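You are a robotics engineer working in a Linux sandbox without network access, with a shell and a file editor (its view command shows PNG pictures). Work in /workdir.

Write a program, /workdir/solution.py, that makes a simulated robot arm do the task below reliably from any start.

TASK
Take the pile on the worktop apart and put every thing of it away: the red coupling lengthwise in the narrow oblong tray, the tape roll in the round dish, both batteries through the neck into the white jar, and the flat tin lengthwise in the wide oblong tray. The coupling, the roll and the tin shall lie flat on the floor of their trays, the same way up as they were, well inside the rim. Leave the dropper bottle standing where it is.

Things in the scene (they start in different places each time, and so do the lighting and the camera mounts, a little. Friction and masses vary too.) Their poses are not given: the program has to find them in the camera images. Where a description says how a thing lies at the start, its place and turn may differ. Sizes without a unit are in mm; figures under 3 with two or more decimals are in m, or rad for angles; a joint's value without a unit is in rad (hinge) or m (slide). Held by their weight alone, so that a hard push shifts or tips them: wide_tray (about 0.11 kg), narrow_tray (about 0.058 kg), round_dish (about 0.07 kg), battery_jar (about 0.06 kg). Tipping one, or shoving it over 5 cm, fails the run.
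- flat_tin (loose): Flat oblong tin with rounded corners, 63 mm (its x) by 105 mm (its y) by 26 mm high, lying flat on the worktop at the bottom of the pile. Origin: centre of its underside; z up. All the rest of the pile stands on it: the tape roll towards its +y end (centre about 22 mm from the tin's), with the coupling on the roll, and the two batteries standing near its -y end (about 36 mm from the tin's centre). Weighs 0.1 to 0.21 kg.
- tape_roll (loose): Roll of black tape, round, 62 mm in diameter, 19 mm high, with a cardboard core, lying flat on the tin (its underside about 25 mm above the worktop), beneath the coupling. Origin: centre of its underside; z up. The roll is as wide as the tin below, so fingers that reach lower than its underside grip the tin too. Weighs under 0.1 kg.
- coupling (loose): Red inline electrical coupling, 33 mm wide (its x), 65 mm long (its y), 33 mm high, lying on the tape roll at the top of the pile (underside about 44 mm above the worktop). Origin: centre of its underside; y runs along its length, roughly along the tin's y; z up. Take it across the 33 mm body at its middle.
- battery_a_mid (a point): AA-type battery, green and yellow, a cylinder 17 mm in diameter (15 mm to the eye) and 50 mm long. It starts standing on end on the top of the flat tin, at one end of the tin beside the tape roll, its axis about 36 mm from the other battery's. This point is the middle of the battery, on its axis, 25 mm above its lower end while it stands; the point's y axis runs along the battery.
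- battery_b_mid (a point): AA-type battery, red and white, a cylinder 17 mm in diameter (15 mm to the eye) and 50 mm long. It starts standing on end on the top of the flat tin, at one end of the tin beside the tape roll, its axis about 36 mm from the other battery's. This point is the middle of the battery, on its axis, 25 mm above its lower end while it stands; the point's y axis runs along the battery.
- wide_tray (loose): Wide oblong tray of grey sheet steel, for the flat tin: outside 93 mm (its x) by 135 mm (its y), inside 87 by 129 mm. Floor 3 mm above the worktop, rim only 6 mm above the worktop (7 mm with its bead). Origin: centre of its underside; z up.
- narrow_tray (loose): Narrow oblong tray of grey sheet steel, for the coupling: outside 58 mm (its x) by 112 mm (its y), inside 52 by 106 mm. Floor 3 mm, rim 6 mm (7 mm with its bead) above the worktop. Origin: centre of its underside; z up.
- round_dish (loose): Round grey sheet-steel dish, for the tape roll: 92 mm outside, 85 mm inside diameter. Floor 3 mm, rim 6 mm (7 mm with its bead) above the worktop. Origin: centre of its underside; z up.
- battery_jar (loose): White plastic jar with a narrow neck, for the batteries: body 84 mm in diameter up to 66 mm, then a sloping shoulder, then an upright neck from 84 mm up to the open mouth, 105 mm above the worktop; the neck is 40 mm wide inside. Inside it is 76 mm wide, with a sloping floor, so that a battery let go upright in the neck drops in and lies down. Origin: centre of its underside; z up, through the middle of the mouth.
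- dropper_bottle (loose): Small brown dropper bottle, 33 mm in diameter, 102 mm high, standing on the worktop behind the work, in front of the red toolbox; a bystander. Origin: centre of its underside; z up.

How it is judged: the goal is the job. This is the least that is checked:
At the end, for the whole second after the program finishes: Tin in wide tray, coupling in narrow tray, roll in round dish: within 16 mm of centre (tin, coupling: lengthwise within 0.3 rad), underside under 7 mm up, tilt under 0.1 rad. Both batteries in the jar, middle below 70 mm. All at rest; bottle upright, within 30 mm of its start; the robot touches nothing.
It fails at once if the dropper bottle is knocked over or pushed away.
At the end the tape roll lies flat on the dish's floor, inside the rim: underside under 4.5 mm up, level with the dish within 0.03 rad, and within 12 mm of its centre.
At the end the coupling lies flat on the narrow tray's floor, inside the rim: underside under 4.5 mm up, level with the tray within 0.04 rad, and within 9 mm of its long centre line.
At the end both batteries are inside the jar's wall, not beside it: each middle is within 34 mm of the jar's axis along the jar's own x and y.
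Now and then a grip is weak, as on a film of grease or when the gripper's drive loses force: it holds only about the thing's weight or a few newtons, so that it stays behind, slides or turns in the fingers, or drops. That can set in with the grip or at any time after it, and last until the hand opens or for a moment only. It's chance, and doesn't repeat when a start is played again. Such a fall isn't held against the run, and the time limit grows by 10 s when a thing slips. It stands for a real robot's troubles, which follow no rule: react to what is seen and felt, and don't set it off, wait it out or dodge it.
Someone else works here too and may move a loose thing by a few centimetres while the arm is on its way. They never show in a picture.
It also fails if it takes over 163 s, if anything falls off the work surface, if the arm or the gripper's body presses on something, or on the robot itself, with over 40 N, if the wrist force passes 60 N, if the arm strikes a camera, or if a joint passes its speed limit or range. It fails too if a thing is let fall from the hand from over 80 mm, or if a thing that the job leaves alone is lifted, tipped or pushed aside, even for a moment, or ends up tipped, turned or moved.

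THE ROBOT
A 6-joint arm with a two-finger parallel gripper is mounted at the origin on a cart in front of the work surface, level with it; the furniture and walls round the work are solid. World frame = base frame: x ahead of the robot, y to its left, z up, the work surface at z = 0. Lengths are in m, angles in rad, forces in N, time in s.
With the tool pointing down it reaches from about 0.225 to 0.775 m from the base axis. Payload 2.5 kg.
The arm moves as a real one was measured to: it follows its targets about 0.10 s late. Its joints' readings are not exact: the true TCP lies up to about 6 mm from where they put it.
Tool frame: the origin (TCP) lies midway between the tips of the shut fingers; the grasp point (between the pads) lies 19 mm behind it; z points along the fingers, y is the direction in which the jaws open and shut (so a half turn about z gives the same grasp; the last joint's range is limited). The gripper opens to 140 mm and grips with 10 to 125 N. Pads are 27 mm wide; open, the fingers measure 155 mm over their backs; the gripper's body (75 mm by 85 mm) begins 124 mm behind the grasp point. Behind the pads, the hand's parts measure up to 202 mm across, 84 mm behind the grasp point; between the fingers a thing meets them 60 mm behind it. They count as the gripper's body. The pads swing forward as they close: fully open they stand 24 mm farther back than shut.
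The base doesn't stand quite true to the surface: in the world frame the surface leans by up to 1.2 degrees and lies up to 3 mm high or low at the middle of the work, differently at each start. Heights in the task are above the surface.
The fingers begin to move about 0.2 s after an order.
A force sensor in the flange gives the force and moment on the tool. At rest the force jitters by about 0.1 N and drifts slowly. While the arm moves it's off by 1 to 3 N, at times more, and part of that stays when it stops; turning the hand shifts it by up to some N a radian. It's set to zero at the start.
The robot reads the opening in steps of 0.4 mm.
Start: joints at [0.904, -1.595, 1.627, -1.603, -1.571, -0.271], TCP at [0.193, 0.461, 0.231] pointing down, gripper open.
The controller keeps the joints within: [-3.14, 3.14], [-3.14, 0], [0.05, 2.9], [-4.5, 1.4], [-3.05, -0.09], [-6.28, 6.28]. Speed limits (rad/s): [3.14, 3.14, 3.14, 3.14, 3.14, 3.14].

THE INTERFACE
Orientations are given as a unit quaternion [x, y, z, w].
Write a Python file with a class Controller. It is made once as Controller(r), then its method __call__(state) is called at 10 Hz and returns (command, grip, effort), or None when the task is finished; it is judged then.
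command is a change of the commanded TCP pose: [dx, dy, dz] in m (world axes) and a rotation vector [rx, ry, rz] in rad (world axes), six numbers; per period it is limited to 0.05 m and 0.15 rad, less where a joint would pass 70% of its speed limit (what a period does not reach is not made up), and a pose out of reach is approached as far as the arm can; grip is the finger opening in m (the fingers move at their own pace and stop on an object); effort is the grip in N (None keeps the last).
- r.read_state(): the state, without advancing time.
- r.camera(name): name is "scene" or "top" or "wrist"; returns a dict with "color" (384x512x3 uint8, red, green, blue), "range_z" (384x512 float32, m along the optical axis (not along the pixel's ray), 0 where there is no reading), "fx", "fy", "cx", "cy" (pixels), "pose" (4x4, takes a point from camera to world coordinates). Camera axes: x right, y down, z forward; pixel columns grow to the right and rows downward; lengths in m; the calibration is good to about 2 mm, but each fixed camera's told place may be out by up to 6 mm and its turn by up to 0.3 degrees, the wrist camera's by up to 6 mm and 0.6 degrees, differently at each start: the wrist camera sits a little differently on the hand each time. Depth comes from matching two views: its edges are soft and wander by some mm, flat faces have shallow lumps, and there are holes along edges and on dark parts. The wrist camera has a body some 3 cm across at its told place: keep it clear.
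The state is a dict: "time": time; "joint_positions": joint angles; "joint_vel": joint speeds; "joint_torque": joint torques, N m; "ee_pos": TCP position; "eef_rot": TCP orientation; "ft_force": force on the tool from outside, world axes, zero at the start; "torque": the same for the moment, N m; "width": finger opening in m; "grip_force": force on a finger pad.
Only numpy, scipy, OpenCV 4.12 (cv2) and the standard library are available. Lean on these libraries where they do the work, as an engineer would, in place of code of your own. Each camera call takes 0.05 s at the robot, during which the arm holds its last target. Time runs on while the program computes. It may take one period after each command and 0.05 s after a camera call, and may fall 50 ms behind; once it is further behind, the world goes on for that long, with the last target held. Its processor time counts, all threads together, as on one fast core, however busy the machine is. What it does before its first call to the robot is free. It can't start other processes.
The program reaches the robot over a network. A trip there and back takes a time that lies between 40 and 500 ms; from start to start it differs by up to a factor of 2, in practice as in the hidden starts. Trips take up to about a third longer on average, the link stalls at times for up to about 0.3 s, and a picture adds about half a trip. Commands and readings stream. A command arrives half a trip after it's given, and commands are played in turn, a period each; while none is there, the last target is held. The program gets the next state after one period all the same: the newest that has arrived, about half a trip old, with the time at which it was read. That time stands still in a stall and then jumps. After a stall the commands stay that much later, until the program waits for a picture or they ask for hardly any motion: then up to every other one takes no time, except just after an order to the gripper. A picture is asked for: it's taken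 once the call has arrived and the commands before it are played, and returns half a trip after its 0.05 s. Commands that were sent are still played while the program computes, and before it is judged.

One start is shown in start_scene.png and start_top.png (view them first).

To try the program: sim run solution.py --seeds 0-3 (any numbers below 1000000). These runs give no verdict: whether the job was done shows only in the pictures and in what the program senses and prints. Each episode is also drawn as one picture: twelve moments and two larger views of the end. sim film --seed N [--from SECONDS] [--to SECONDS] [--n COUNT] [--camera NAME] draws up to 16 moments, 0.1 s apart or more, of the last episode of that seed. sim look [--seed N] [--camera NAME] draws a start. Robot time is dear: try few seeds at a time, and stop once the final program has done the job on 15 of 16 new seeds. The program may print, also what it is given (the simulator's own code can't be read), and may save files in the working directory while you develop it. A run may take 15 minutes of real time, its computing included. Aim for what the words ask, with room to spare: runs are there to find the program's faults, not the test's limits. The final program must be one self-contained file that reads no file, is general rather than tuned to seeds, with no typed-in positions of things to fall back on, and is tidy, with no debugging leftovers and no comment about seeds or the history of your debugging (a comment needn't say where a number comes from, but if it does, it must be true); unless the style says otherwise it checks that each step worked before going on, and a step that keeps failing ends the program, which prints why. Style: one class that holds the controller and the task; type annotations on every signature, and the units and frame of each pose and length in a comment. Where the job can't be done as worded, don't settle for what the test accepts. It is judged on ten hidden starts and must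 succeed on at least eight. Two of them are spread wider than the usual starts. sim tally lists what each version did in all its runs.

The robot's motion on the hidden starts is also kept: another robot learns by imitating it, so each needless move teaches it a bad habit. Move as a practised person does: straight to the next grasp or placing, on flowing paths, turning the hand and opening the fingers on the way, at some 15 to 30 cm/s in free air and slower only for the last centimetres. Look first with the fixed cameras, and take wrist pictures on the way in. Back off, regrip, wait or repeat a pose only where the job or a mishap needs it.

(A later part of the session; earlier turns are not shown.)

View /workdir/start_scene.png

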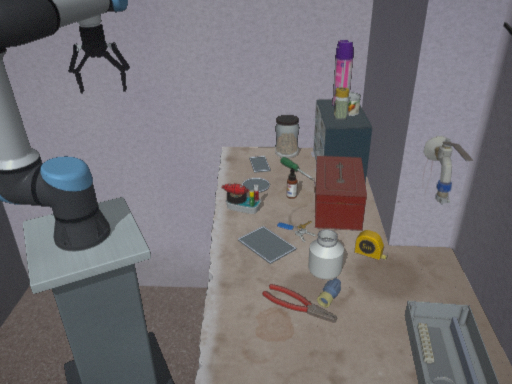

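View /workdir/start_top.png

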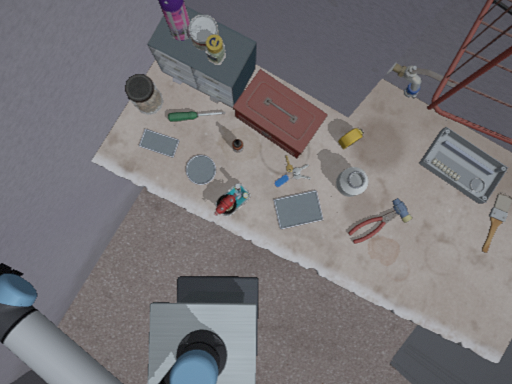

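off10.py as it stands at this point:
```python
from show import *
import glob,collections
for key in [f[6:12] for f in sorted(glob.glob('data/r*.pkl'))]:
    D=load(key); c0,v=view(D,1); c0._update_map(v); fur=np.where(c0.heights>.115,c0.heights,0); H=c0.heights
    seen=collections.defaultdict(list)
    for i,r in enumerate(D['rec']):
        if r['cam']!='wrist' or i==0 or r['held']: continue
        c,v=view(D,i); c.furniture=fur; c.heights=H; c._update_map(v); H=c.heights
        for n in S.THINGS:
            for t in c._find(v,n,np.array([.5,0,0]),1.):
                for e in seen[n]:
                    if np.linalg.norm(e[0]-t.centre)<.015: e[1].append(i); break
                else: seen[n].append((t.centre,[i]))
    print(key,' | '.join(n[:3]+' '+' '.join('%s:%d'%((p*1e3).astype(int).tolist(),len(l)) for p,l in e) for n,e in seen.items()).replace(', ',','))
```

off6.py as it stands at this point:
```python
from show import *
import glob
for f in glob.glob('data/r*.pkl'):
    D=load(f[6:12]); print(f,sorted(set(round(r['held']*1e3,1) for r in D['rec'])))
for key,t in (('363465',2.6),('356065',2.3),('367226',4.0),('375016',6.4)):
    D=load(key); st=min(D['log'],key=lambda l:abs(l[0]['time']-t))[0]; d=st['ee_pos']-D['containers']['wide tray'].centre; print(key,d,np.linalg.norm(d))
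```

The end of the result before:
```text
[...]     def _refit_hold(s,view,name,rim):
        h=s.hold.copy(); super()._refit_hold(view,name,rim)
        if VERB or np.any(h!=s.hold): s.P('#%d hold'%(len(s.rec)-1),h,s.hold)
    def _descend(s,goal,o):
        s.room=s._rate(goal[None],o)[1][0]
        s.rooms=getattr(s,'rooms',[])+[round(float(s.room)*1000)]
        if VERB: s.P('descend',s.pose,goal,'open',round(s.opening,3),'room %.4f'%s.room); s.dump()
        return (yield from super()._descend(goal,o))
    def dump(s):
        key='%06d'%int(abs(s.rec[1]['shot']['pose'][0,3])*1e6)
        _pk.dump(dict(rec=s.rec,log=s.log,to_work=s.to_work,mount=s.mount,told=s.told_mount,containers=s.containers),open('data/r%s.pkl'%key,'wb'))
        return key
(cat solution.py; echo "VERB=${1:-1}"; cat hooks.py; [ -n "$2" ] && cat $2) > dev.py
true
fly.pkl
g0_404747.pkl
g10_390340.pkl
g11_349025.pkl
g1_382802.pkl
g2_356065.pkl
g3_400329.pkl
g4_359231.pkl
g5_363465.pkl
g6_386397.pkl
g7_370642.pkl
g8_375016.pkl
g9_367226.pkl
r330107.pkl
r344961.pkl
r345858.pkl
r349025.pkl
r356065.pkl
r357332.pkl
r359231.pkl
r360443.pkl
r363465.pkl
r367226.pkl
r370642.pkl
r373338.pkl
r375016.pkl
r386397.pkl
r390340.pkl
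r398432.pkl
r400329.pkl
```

```bash
cd /workdir && sed -n 276,308p solution.py; echo .......; sed -n 810,940p solution.py; cat show.py
```

```bash
cd /workdir && time python3 off10.py
```

```text
        """Carry the held thing home, let go and check. Returns what went wrong, if anything."""
        home, release = THINGS[name].home, THINGS[name].width + 0.012   # m, opening
        if name == "battery" and self.hold[2] > -0.55:   # it cannot be stood upright, held thus
            home = "wide tray"
        goal = self._plan_release(name, home, release)
        hover = self._above_home(goal, home)
        trouble = yield from self._travel(hover, self.held_width, lift=0.05, load=name)
        for _ in range(5):
            if trouble:
                break
            view = self._look(name)
            self._refit_hold(view, name, CONTAINERS[home].rim)
            seen = self._find_container(view, home, self.containers[home].centre, 0.06)
            if seen is None:
                trouble = yield from self._step_back_and_find(name, home)
                continue
            self.containers[home] = seen
            goal = self._plan_release(name, home, release)
            hover = self._above_home(goal, home)
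            if not self._is_over(hover):
                trouble = yield from self._travel(hover, self.held_width, lift=0.0, load=name)
                continue
            trouble = yield from self._descend(goal, release)
            if trouble != CONTACT:
                break
            if home != "jar" and self.pose[2] < goal[2] + 0.006:   # it has touched down
                trouble = ""
                break
            trouble = yield from self._follow(self._curve([self.pose, hover]), force_limit=np.inf)
        else:
            raise RuntimeError(f"the {name} cannot be brought into the {home}")
        if trouble == CONTACT:
            raise RuntimeError(f"the hand met something while it carried the {name}")
.......
            down = grey[v - 5:v + 6, u + 4 * side - 1:u + 4 * side + 2].mean(1)[::-1]
            dark = [np.clip((p[-1] - p) / max(p[-1] - p[0], 1), 0, 1).sum() for p in (across, down)]
            corners.append([u + side * (5.5 - dark[0]), v + 5.5 - dark[1]])
        rays = np.column_stack([(np.array(corners) - [shot["cx"], shot["cy"]])
                                / [shot["fx"], shot["fy"]], np.ones(2)])
        opening = self.state["width"]
        seen = rays.mean(0) * opening / np.linalg.norm(rays[1] - rays[0])   # m, camera frame
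        true = np.array([PAD_HALF, 0, -self._pad_setback(opening)])        # m, tool frame
        error = true - self.mount[:3, :3] @ seen - self.mount[:3, 3]
        if np.abs(error).max() < 0.012:
            self.mount[:3, 3] += error

    def _look(self, load: Optional[str] = None) -> Record:
        """Take a wrist picture, and take the worktop's height and the obstacles from it."""
        shot = self.robot.camera("wrist")
        self.state = self.robot.read_state()
        view = self._view(shot, True)
        if load:
            offset = view.in_tool - np.float32([self.hold[0], 0, self.hold[1]])
            view.load = view.valid & (np.abs(offset[..., 1]) < self.held_width / 2 + 0.005) \
                & (np.hypot(offset[..., 0], offset[..., 2]) < THINGS[load].length / 2 + 0.025)
        ground = float(view.plane @ [*view.tool[:2, 3], 1])
        self.pose = self.pose + (self.ground - ground) * UP
        self.ground = ground
        self._update_map(view)
        return view

    def _view(self, shot: dict[str, Any], near: bool) -> Record:
        """A picture as work-frame points (m, z above the worktop as this picture shows it) and
        as colours (logarithms of ratios to the worktop's). near: it is the wrist camera's."""
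        eye, tool = self.to_work @ shot["pose"], self.to_work @ self._measured()
        if near:
            tool = eye @ np.linalg.inv(self.told_mount)
            eye = tool @ self.mount
        depth = shot["range_z"]
        rows, columns = np.indices(depth.shape, np.float32, sparse=True)
        local = cv2.merge([(columns - float(shot["cx"])) / float(shot["fx"]) * depth,
                           (rows - float(shot["cy"])) / float(shot["fy"]) * depth, depth])
        points = cv2.transform(local, eye[:3])
        in_tool = cv2.transform(points, np.linalg.inv(tool)[:3])
        x, y, z = cv2.split(in_tool)
        x, y = np.abs(x), np.abs(y) - self.state["width"] / 2
        hand = ((z < -0.06) & (z > -0.5) & (x < 0.11) & (y < 0.075)) | (
            (z < 0.004 - self._pad_setback(self.state["width"])) & (z > -0.1)
            & (x < 0.022) & (y > -0.002) & (y < 0.014))
        spread = cv2.dilate(depth, None) - cv2.erode(np.where(depth > 0, depth, 9), None)
        valid = (depth > 0) & (spread < 0.025 * depth) & ~hand

        sample = points[::4, ::4].reshape(-1, 3)
        radius = np.hypot(sample[:, 0], sample[:, 1])
        usable = valid[::4, ::4].ravel() & (np.abs(sample[:, 2] - self.ground) < 0.02) \
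            & (radius > 0.3) & (radius < 0.85)
        if usable.sum() < 200:
            raise RuntimeError("the camera does not show the worktop")
        sample = sample[usable].astype(float)
        terms = np.column_stack([sample[:, :2], np.ones(len(sample))])
        flat = np.ones(len(sample), bool)
        for _ in range(5):
            plane = np.linalg.lstsq(terms[flat], sample[flat, 2], rcond=None)[0]
            error = np.abs(sample[:, 2] - terms @ plane)
            flat = error < 2.5 * np.median(error) + 1e-4
        level = np.eye(4)
        level[2] = [-plane[0], -plane[1], 1, -plane[2]]
        points = cv2.transform(points, level[:3])

        colour = cv2.LUT(shot["color"], np.log(np.arange(256, dtype=np.float32) + 8))
        worktop = np.median(colour[::4, ::4].reshape(-1, 3)[usable][flat], axis=0)
        red, green, blue = (channel - usual for channel, usual in zip(cv2.split(colour), worktop))
        lens = np.array([[shot["fx"], 0, shot["cx"]], [0, shot["fy"], shot["cy"]], [0, 0, 1]])
        return Record(
            near=near, plane=plane, tool=tool, points=points, in_tool=in_tool,
            height=np.ascontiguousarray(points[..., 2]),
            valid=valid, hand=hand & (depth > 0), load=np.zeros_like(valid),
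            light=green, green=green - red, blue=blue - red,
            pixel=float((level @ eye)[2, 3] / shot["fx"]),        # m per px on the worktop
            projection=lens @ np.linalg.inv(level @ eye)[:3])     # work frame -> px

    # ------------------------------------------------------------------ finding containers

    def _find_container(self, view: Record, name: str, near: Array,
                        radius: float) -> Optional[Record]:
        """The container within a radius (m) of a work-frame point, if the picture shows it."""
        shape, height = CONTAINERS[name], view.height
        if name == "jar":
            white = (np.abs(view.blue - 0.17) < 0.17) & (np.abs(view.green - 0.1) < 0.15)
            body = view.valid & white & (height > 0.04) & (height < 0.112) & (view.light > -1.3)
            evidence = body.astype(np.float32) - (view.valid & (height < 0.03))
            level = 0.07
        else:
            evidence = np.clip((view.blue - 0.12) / 0.08, -1, 1)   # steel is bluer than the worktop
            if view.near:                                          # and from close by, higher
                raised = (cv2.medianBlur(height, 5) - 0.0017) / 0.001
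                evidence = 0.3 * evidence + 0.7 * np.clip(raised, -1, 1)
            hidden = (~view.valid | (height > 0.011)).view(np.uint8)
            hidden = cv2.dilate(cv2.morphologyEx(hidden, cv2.MORPH_OPEN, np.ones((2, 2))), None)
            evidence = np.where(hidden > 0, 0, np.where(height < -0.012, -1, evidence))
            level = 0.005
        evidence = evidence.astype(np.float32)
        if shape.round:
            yaws = [0.0]
        elif name in self.containers:
            yaws = self.containers[name].yaw + np.linspace(-0.5, 0.5, 9)
        else:
            yaws = np.linspace(0, np.pi, 16, endpoint=False)
        cell = 0.003 if view.near else 0.005
        _, centre, yaw = self._match(view, evidence, shape, level, near, radius, cell, yaws)
        yaws = [0.0] if shape.round else yaw + np.linspace(-0.12, 0.12, 9)
        score, centre, yaw = self._match(view, evidence, shape, level, centre, 0.008, 0.0012, yaws)
        if score < (0.1 if view.near else 0.35):
            return None
        if name == "jar" and view.near:
            centre = self._fit_jar(view, centre)
        if centre is None:
            return None
        return Record(centre=np.array([*centre, 0.0]), yaw=yaw, seen_close=view.near)

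    @staticmethod
    def _match(view: Record, evidence: Array, shape: Record, level: float, near: Array,
               radius: float, cell: float, yaws: Any) -> tuple[float, Array, float]:
        """Match an outline to an evidence image (+1 inside, -1 outside, 0 hidden), which is laid
        on the plane z = level in cells of the given size (m). Returns the score (1 at best), and
        the centre (m) and yaw (rad) in the work frame."""
        band = 0.01   # m, on either side of the outline
        reach = int((np.hypot(shape.length, shape.width) / 2 + band) / cell)
        search = int(radius / cell)
        corner = near[:2] - (reach + search) * cell
        grid = np.array([[cell, 0, corner[0]], [0, cell, corner[1]], [0, 0, level], [0, 0, 1]])
        size = 2 * (reach + search) + 1
        laid = cv2.warpPerspective(evidence, view.projection @ grid, (size, size),
                                   flags=cv2.INTER_LINEAR | cv2.WARP_INVERSE_MAP)
        y, x = (np.indices((2 * reach + 1,) * 2, np.float32) - reach) * cell
import sys,pickle,numpy as np,cv2,solution as S
np.set_printoptions(precision=4,suppress=True,linewidth=200)
def load(key): return pickle.load(open('data/r%s.pkl'%key,'rb'))
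def view(D,i):
    r=D['rec'][i]; c=S.Controller(None); c.state=r['state']; c.to_work=D['to_work']; c.mount=D['mount']; c.told_mount=D['told']; c.containers=dict(D['containers']); c.held_width=r['held']
    if r['hold'] is not None: c.hold=np.r_[r["hold"],0][:4]
    return c,c._view(r['shot'],r['cam']=='wrist')
def trace(D,t0,t1):
    for st,p,o,g in D['log']:
        if t0<=st['time']<=t1: print('%.2f'%st['time'],(p*[1e3,1e3,1e3,1,1]).round(2),'o %.0f w %.1f gf %.1f'%(o*1e3,st['width']*1e3,st['grip_force']),st['ft_force'].round(1))
if __name__=='__main__':
    D=load(sys.argv[1]); ims=[]
    if sys.argv[2]=='t': trace(D,float(sys.argv[3]),float(sys.argv[4])); sys.exit()
    for i in map(int,sys.argv[2:]):
        c,v=view(D,i); h=cv2.applyColorMap(np.clip((v.height+.005)/.14*255,0,255).astype('u1'),cv2.COLORMAP_TURBO); h[~v.valid]=0
        im=np.vstack([D['rec'][i]['shot']['color'][...,::-1],h]); cv2.putText(im,'#%d'%i,(5,20),0,.7,(0,255,255),2); ims.append(im)
    while len(ims)>4 and len(ims)%4: ims.append(ims[0]*0)
    cv2.imwrite('v.png',np.vstack([np.hstack(ims[i:i+4]) for i in range(0,len(ims),4)]))
```

```text
330107 cou [459,-31,60]:1 [471,-412,19]:1 | rol [463,-28,34]:2 [343,-291,11]:3 | bat [503,17,50]:7 [521,-11,50]:3 [436,-47,46]:1 [319,-448,5]:1 [510,-93,7]:2 | tin [481,-18,11]:6 [627,188,14]:1
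344961 cou [508,0,60]:1 [455,-136,16]:2 [337,-385,19]:4 | rol [507,1,34]:2 | bat [447,-11,50]:2 [464,-44,50]:2
345858 cou [629,205,59]:1 [541,47,19]:3 [552,-399,19]:2 [555,-416,19]:1 | rol [631,200,34]:2 | bat [620,142,50]:3 [656,146,50]:2 [634,129,16]:1
349025 cou [458,-279,60]:3 [564,-91,18]:4 | rol [455,-285,34]:4 [335,-394,11]:5 | bat [465,-344,50]:6 [429,-338,50]:5 [454,-305,47]:1 [442,-214,7]:3 | tin [451,-307,11]:6 [448,-73,14]:1
356065 cou [513,-435,60]:1 [554,125,19]:1 | rol [509,-432,34]:2 [399,-321,11]:2 | bat [475,-383,50]:3 [452,-413,50]:3 | tin [492,-417,11]:3 [456,-97,14]:1
357332 cou [531,-140,59]:1 [421,-439,19]:1 | rol [530,-139,34]:2 [400,-189,11]:1 | bat [504,-81,50]:5 [540,-77,50]:3 [537,-169,45]:1 [726,-22,8]:1 [600,-56,7]:3 [588,129,10]:10 | tin [525,-113,11]:5
359231 cou [615,122,60]:1 [559,-80,19]:3 | rol [619,116,34]:2 [409,-218,11]:1 | bat [612,56,50]:3 [647,64,50]:4 [729,-23,9]:1 [304,-609,5]:1 | tin [621,95,11]:3 [452,-475,14]:9
360443 cou [374,-311,60]:1 [542,-416,19]:6 | rol [378,-315,34]:2 [516,-1,11]:3 | bat [437,-320,50]:4 [347,-300,46]:1 [374,-335,37]:1 [421,-353,50]:3 [485,-327,7]:3 [374,-459,4]:1 [415,-590,60]:1 | tin [408,-318,11]:5 [617,212,14]:1
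363465 cou [540,-107,59]:1 [327,-294,19]:1 | rol [540,-111,34]:2 [498,-432,11]:1 | bat [531,-130,47]:1 [507,-161,50]:3 [545,-172,50]:3 [728,-21,8]:1 | tin [533,-133,11]:3 [572,36,14]:1
367226 cou [431,-325,60]:1 [604,221,19]:1 | rol [428,-330,34]:2 [411,-161,11]:2 | bat [382,-365,50]:4 [412,-385,50]:3 [374,-462,5]:2 | tin [416,-346,11]:3 [557,-418,14]:1
370642 cou [491,-365,60]:1 [415,-139,19]:1 | rol [486,-370,34]:2 [457,-518,11]:3 | bat [475,-375,49]:1 [428,-383,50]:3 [449,-413,50]:3 | tin [467,-378,11]:3 [581,183,14]:1
373338 cou [455,-120,60]:1 [503,-476,19]:2 | rol [453,-116,34]:2 [594,9,11]:2 | bat [449,-57,50]:6 [415,-70,50]:3 | tin [446,-97,11]:5
375016 cou [496,-132,60]:1 [546,50,19]:3 | rol [497,-131,34]:2 [360,-315,11]:3 | bat [555,-103,50]:3 [468,-133,46]:1 [561,-140,50]:3 [342,-463,5]:1 [716,92,21]:1 | tin [520,-129,11]:3 [599,168,14]:1
386397 cou [398,-270,60]:3 [505,50,19]:1 | rol [402,-273,34]:4 [560,-92,11]:1 | bat [448,-313,50]:6 [416,-332,50]:5 [383,-232,39]:1 [377,-497,5]:1 | tin [412,-293,11]:3 [533,-475,14]:1
390340 cou [550,189,60]:1 [442,-320,19]:1 | rol [552,188,34]:2 [442,-482,11]:1 | bat [592,140,50]:3 [612,172,50]:3 [546,103,8]:3 | tin [572,175,11]:6 [535,-96,14]:1
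398432 cou [385,-318,59]:1 [449,-184,16]:2 [514,103,19]:1 | rol [391,-319,34]:1 | bat [426,-368,50]:1 [390,-381,50]:1
400329 cou [560,-107,60]:1 [384,-306,19]:3 | rol [564,-107,34]:2 [593,188,11]:1 | bat [606,-65,50]:3 [535,-121,46]:1 [623,-96,50]:4 | tin [584,-99,11]:3 [456,-34,14]:1

real	0m11.207s
user	0m10.274s
sys	0m1.469s
```

```bash
cd /workdir && cat > off11.py <<'E'
from show import *
import glob
tiles=[]
for key in [f[6:12] for f in sorted(glob.glob('data/r*.pkl'))]:
    D=load(key); c0,v=view(D,1); c0._update_map(v); fur=np.where(c0.heights>.115,c0.heights,0); H=c0.heights; H0=H.copy()
    for i,r in enumerate(D['rec']):
        if r['cam']!='wrist' or i==0 or r['held']: continue
        c,v=view(D,i); c.furniture=fur; c.heights=H; c._update_map(v); H=c.heights
        for t in c._find(v,'battery',np.array([.5,0,0]),1.):
            if 0.0485<t.centre[2]<0.052 and i>4 and np.random.rand()<.9: continue
            if i<4: continue
            o=v.points-t.centre; al=o@t.axis; m=v.valid&(np.abs(al)<.026)&(np.linalg.norm(o-al[...,None]*t.axis,axis=2)<.01)
            p=v.projection@[*t.centre,1]; u,w=(p[:2]/p[2]).astype(int)
            im=cv2.copyMakeBorder(r['shot']['color'][...,::-1],60,60,60,60,0)[max(w,0):max(w,0)+120,max(u,0):max(u,0)+120].copy(); im=cv2.resize(im,(180,180))
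            cv2.putText(im,'%d'%len(tiles),(2,14),0,.5,(0,255,255),1); 
            ci,cj=c._cells(t.centre)
            print(len(tiles),key,i,(t.centre*1e3).round(),t.axis.round(2),'H0 %.0f'%(H0[ci-1:ci+2,cj-1:cj+2].max()*1e3),'n',m.sum(),'L',np.percentile(v.light[m],[10,50,90]).round(2),'G',np.percentile(v.green[m],[10,50,90]).round(2),'B',np.percentile(v.blue[m],[10,50,90]).round(2))
            tiles.append(im)
while len(tiles)%10: tiles.append(tiles[0]*0)
cv2.imwrite('v.png',np.vstack([np.hstack(tiles[i:i+10]) for i in range(0,len(tiles),10)]))
E
python3 off11.py
```

View /workdir/v.png

```text
0 330107 4 [503.  18.  51.] [0. 0. 1.] H0 75 n 174 L [0.2  0.24 0.25] G [0.12 0.12 0.12] B [0.23 0.24 0.24]
1 330107 4 [522. -11.  50.] [0. 0. 1.] H0 72 n 183 L [0.16 0.21 0.22] G [0.1  0.12 0.12] B [0.12 0.23 0.23]
2 330107 4 [436. -47.  46.] [0. 0. 1.] H0 73 n 213 L [-1.99 -1.82 -1.76] G [-1.11 -0.97 -0.77] B [-1.03 -0.9  -0.7 ]
3 330107 7 [ 319. -449.    5.] [-0.29  0.96 -0.01] H0 21 n 1831 L [-1.98 -1.44 -0.71] G [-0.99 -0.57 -0.01] B [-0.99 -0.56 -0.02]
4 330107 14 [510. -94.   8.] [-0.08 -1.    0.  ] H0 3 n 524 L [-0.47 -0.27  0.15] G [-0.01  0.68  1.35] B [-3.18  0.26  0.57]
5 330107 15 [508. -97.   8.] [-0.1 -1.  -0. ] H0 2 n 725 L [-0.86 -0.37  0.12] G [-0.02  0.87  1.35] B [-3.14  0.31  0.57]
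6 345858 4 [635. 129.  17.] [-1.   -0.09  0.02] H0 25 n 318 L [-0.03  0.07  0.13] G [0.11 0.11 0.41] B [0.19 0.2  0.51]
7 345858 5 [621. 141.  50.] [0. 0. 1.] H0 74 n 1637 L [-1.03 -0.62  0.15] G [-0.05  0.11  0.7 ] B [-1.23  0.19  0.3 ]
8 349025 4 [ 455. -305.   48.] [0. 0. 1.] H0 76 n 164 L [-1.81 -1.63 -1.38] G [-1.09 -0.91 -0.68] B [-1.01 -0.87 -0.63]
9 349025 4 [ 429. -339.   51.] [0. 0. 1.] H0 34 n 493 L [-1.35 -0.89 -0.39] G [-0.06  0.15  1.02] B [-2.14  0.19  0.47]
10 349025 4 [ 466. -345.   51.] [0. 0. 1.] H0 27 n 484 L [-2.09 -0.45  0.13] G [-1.55 -0.04  0.11] B [-1.46 -0.01  0.2 ]
11 349025 15 [ 442. -214.    8.] [-0.13  0.99  0.01] H0 7 n 763 L [-0.62 -0.3   0.23] G [-0.03  1.    1.38] B [-3.16  0.37  0.6 ]
12 349025 23 [ 445. -217.    8.] [-0.08  1.    0.01] H0 7 n 530 L [-0.56 -0.28  0.22] G [-0.    0.45  1.38] B [-3.19  0.07  0.59]
13 349025 24 [ 441. -217.    8.] [-0.09  1.   -0.  ] H0 7 n 904 L [-0.93 -0.32  0.22] G [-0.03  0.59  1.35] B [-3.19  0.2   0.58]
14 357332 6 [505. -81.  50.] [0. 0. 1.] H0 70 n 211 L [-0.41 -0.37 -0.35] G [0.1  0.11 0.11] B [0.18 0.19 0.2 ]
15 357332 6 [541. -77.  50.] [0. 0. 1.] H0 71 n 170 L [-0.22 -0.16 -0.15] G [0.1  0.11 0.11] B [0.09 0.19 0.2 ]
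16 357332 6 [726. -22.   9.] [-0.02  1.    0.05] H0 15 n 906 L [-0.6  -0.17  0.16] G [-0.02  0.01  0.11] B [-0.03  0.02  0.2 ]
17 357332 13 [601. -56.   8.] [-1.   -0.04 -0.  ] H0 3 n 497 L [-0.7  -0.37  0.03] G [-0.04  0.38  0.91] B [-1.78  0.09  0.28]
18 357332 14 [597. -55.   8.] [-1.   -0.07 -0.02] H0 1 n 786 L [-0.55 -0.28  0.1 ] G [-0.01  0.5   1.03] B [-2.51  0.19  0.34]
19 357332 18 [597. -57.   8.] [-1.   -0.08  0.01] H0 1 n 684 L [-0.89 -0.52 -0.03] G [-0.04  0.43  0.82] B [-1.84  0.1   0.26]
20 357332 21 [588. 130.  11.] [-0.32 -0.95 -0.  ] H0 6 n 1346 L [-0.92 -0.5  -0.37] G [-0.05  0.64  1.15] B [-1.6   0.33  0.5 ]
21 357332 22 [588. 130.  11.] [-0.32 -0.95 -0.01] H0 6 n 1030 L [-0.64 -0.45 -0.34] G [-0.05  0.58  1.17] B [-1.56  0.31  0.49]
22 357332 25 [589. 130.  11.] [-0.34 -0.94 -0.01] H0 5 n 1362 L [-0.89 -0.5  -0.37] G [-0.05  0.64  1.15] B [-1.59  0.33  0.51]
23 357332 26 [588. 130.  11.] [-0.34 -0.94  0.  ] H0 6 n 1013 L [-0.63 -0.43 -0.31] G [-0.05  0.58  1.17] B [-1.6  0.3  0.5]
24 357332 29 [588. 130.  11.] [-0.36 -0.93 -0.  ] H0 6 n 1349 L [-0.87 -0.5  -0.37] G [-0.05  0.63  1.15] B [-1.58  0.32  0.51]
25 357332 30 [588. 130.  11.] [-0.37 -0.93 -0.01] H0 6 n 1044 L [-0.64 -0.43 -0.3 ] G [-0.05  0.6   1.17] B [-1.61  0.31  0.5 ]
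26 357332 33 [588. 129.  11.] [-0.35 -0.94 -0.01] H0 6 n 1327 L [-0.89 -0.49 -0.37] G [-0.05  0.66  1.16] B [-1.6   0.33  0.51]
27 357332 34 [588. 130.  11.] [-0.35 -0.94 -0.  ] H0 6 n 1029 L [-0.64 -0.43 -0.29] G [-0.05  0.61  1.17] B [-1.61  0.31  0.5 ]
28 357332 37 [588. 130.  11.] [-0.36 -0.93 -0.01] H0 6 n 1361 L [-0.87 -0.5  -0.37] G [-0.05  0.63  1.15] B [-1.59  0.33  0.51]
29 357332 38 [588. 129.  11.] [-0.34 -0.94 -0.  ] H0 6 n 999 L [-0.63 -0.43 -0.3 ] G [-0.05  0.64  1.18] B [-1.61  0.32  0.5 ]
30 359231 5 [730. -23.   9.] [0.   1.   0.07] H0 13 n 1490 L [-0.67 -0.1   0.12] G [-0.07  0.02  0.08] B [-0.08  0.08  0.21]
31 359231 6 [612.  57.  51.] [0. 0. 1.] H0 74 n 367 L [-1.64 -1.06  0.09] G [-0.11  0.07  0.95] B [-1.92  0.16  0.4 ]
32 359231 26 [ 305. -609.    5.] [-0.3   0.95 -0.01] H0 14 n 993 L [-1.97 -0.86 -0.27] G [-1.13 -0.6  -0.01] B [-1.13 -0.58 -0.01]
33 360443 12 [ 486. -328.    8.] [-0.96 -0.28 -0.01] H0 4 n 596 L [-0.37 -0.29  0.11] G [-0.02  0.4   0.79] B [-1.6   0.17  0.23]
34 360443 13 [ 487. -325.    8.] [-0.96 -0.29 -0.  ] H0 4 n 688 L [-0.59 -0.51 -0.08] G [-0.05  0.46  0.77] B [-1.62  0.19  0.23]
35 360443 17 [ 489. -327.    8.] [-0.96 -0.27  0.  ] H0 4 n 911 L [-0.55 -0.34  0.08] G [-0.02  0.52  0.89] B [-1.62  0.2   0.27]
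36 360443 22 [ 374. -460.    5.] [-0.94  0.34  0.  ] H0 12 n 469 L [-1.13 -0.68 -0.25] G [-0.65 -0.52 -0.02] B [-0.66 -0.52 -0.04]
37 360443 22 [ 416. -590.   61.] [0. 0. 1.] H0 90 n 129 L [-0.2  -0.07 -0.06] G [0.03 0.03 0.05] B [-0.3  -0.3  -0.28]
38 367226 18 [ 374. -463.    5.] [-0.72  0.69 -0.  ] H0 16 n 1006 L [-1.91 -0.87 -0.29] G [-1.21 -0.65 -0.02] B [-1.22 -0.65 -0.04]
39 370642 6 [ 449. -413.   50.] [0. 0. 1.] H0 73 n 361 L [-2.6  -0.91  0.16] G [-1.37  0.1   0.12] B [-1.27  0.17  0.2 ]
40 373338 14 [453. -59.  50.] [0. 0. 1.] H0 71 n 105 L [0.04 0.17 0.18] G [0.07 0.11 0.12] B [-0.12  0.21  0.22]
41 375016 6 [ 553. -104.   51.] [0. 0. 1.] H0 43 n 221 L [-0.63  0.19  0.22] G [0.09 0.12 0.12] B [0.15 0.21 0.21]
42 375016 9 [ 343. -464.    5.] [-0.59  0.81 -0.  ] H0 16 n 2508 L [-1.57 -0.8  -0.07] G [-1.03 -0.62 -0.01] B [-1.04 -0.61 -0.  ]
43 375016 21 [716.  92.  21.] [-0.13  0.99  0.02] H0 29 n 3488 L [-0.76 -0.41 -0.34] G [0.56 0.6  0.64] B [0.3  0.33 0.36]
44 386397 4 [ 384. -233.   39.] [0. 0. 1.] H0 10 n 130 L [-2.09 -1.87 -1.69] G [-0.91 -0.8  -0.71] B [-0.84 -0.75 -0.67]
45 386397 4 [ 449. -313.   50.] [0. 0. 1.] H0 38 n 477 L [-2.52 -0.88  0.13] G [-1.28  0.03  0.12] B [-1.24  0.09  0.2 ]
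46 386397 4 [ 417. -332.   50.] [0. 0. 1.] H0 69 n 483 L [-1.53 -0.98  0.11] G [-0.06  0.12  1.04] B [-2.01  0.2   0.47]
47 386397 17 [ 449. -315.   51.] [0. 0. 1.] H0 72 n 240 L [-1.92 -0.34 -0.23] G [-0.72  0.11  0.12] B [-0.94  0.21  0.22]
48 386397 24 [ 378. -497.    5.] [-0.73  0.69  0.  ] H0 16 n 1988 L [-1.94 -0.84 -0.07] G [-1.22 -0.66 -0.  ] B [-1.24 -0.65 -0.  ]
49 390340 6 [593. 140.  51.] [0. 0. 1.] H0 73 n 378 L [-1.17 -0.62  0.17] G [-0.06  0.12  1.1 ] B [-2.44  0.2   0.48]
50 390340 15 [546. 104.   8.] [-0.57 -0.82 -0.02] H0 1 n 725 L [-0.97 -0.85 -0.39] G [-0.05  0.76  1.2 ] B [-2.67  0.32  0.51]
51 390340 16 [548. 107.   8.] [-0.55 -0.83 -0.01] H0 5 n 751 L [-0.96 -0.84 -0.39] G [-0.05  0.72  1.19] B [-2.65  0.33  0.52]
52 390340 17 [551. 107.   8.] [-0.56 -0.83  0.  ] H0 5 n 721 L [-0.43 -0.23  0.13] G [-0.03  0.39  1.33] B [-3.09  0.14  0.57]
53 400329 10 [607. -65.  51.] [0. 0. 1.] H0 73 n 179 L [-0.78 -0.47 -0.46] G [0.08 0.09 0.1 ] B [0.15 0.17 0.18]
54 400329 14 [623. -97.  51.] [0. 0. 1.] H0 77 n 188 L [-0.75 -0.44 -0.43] G [-0.01  0.07  0.07] B [-0.48  0.13  0.15]
```

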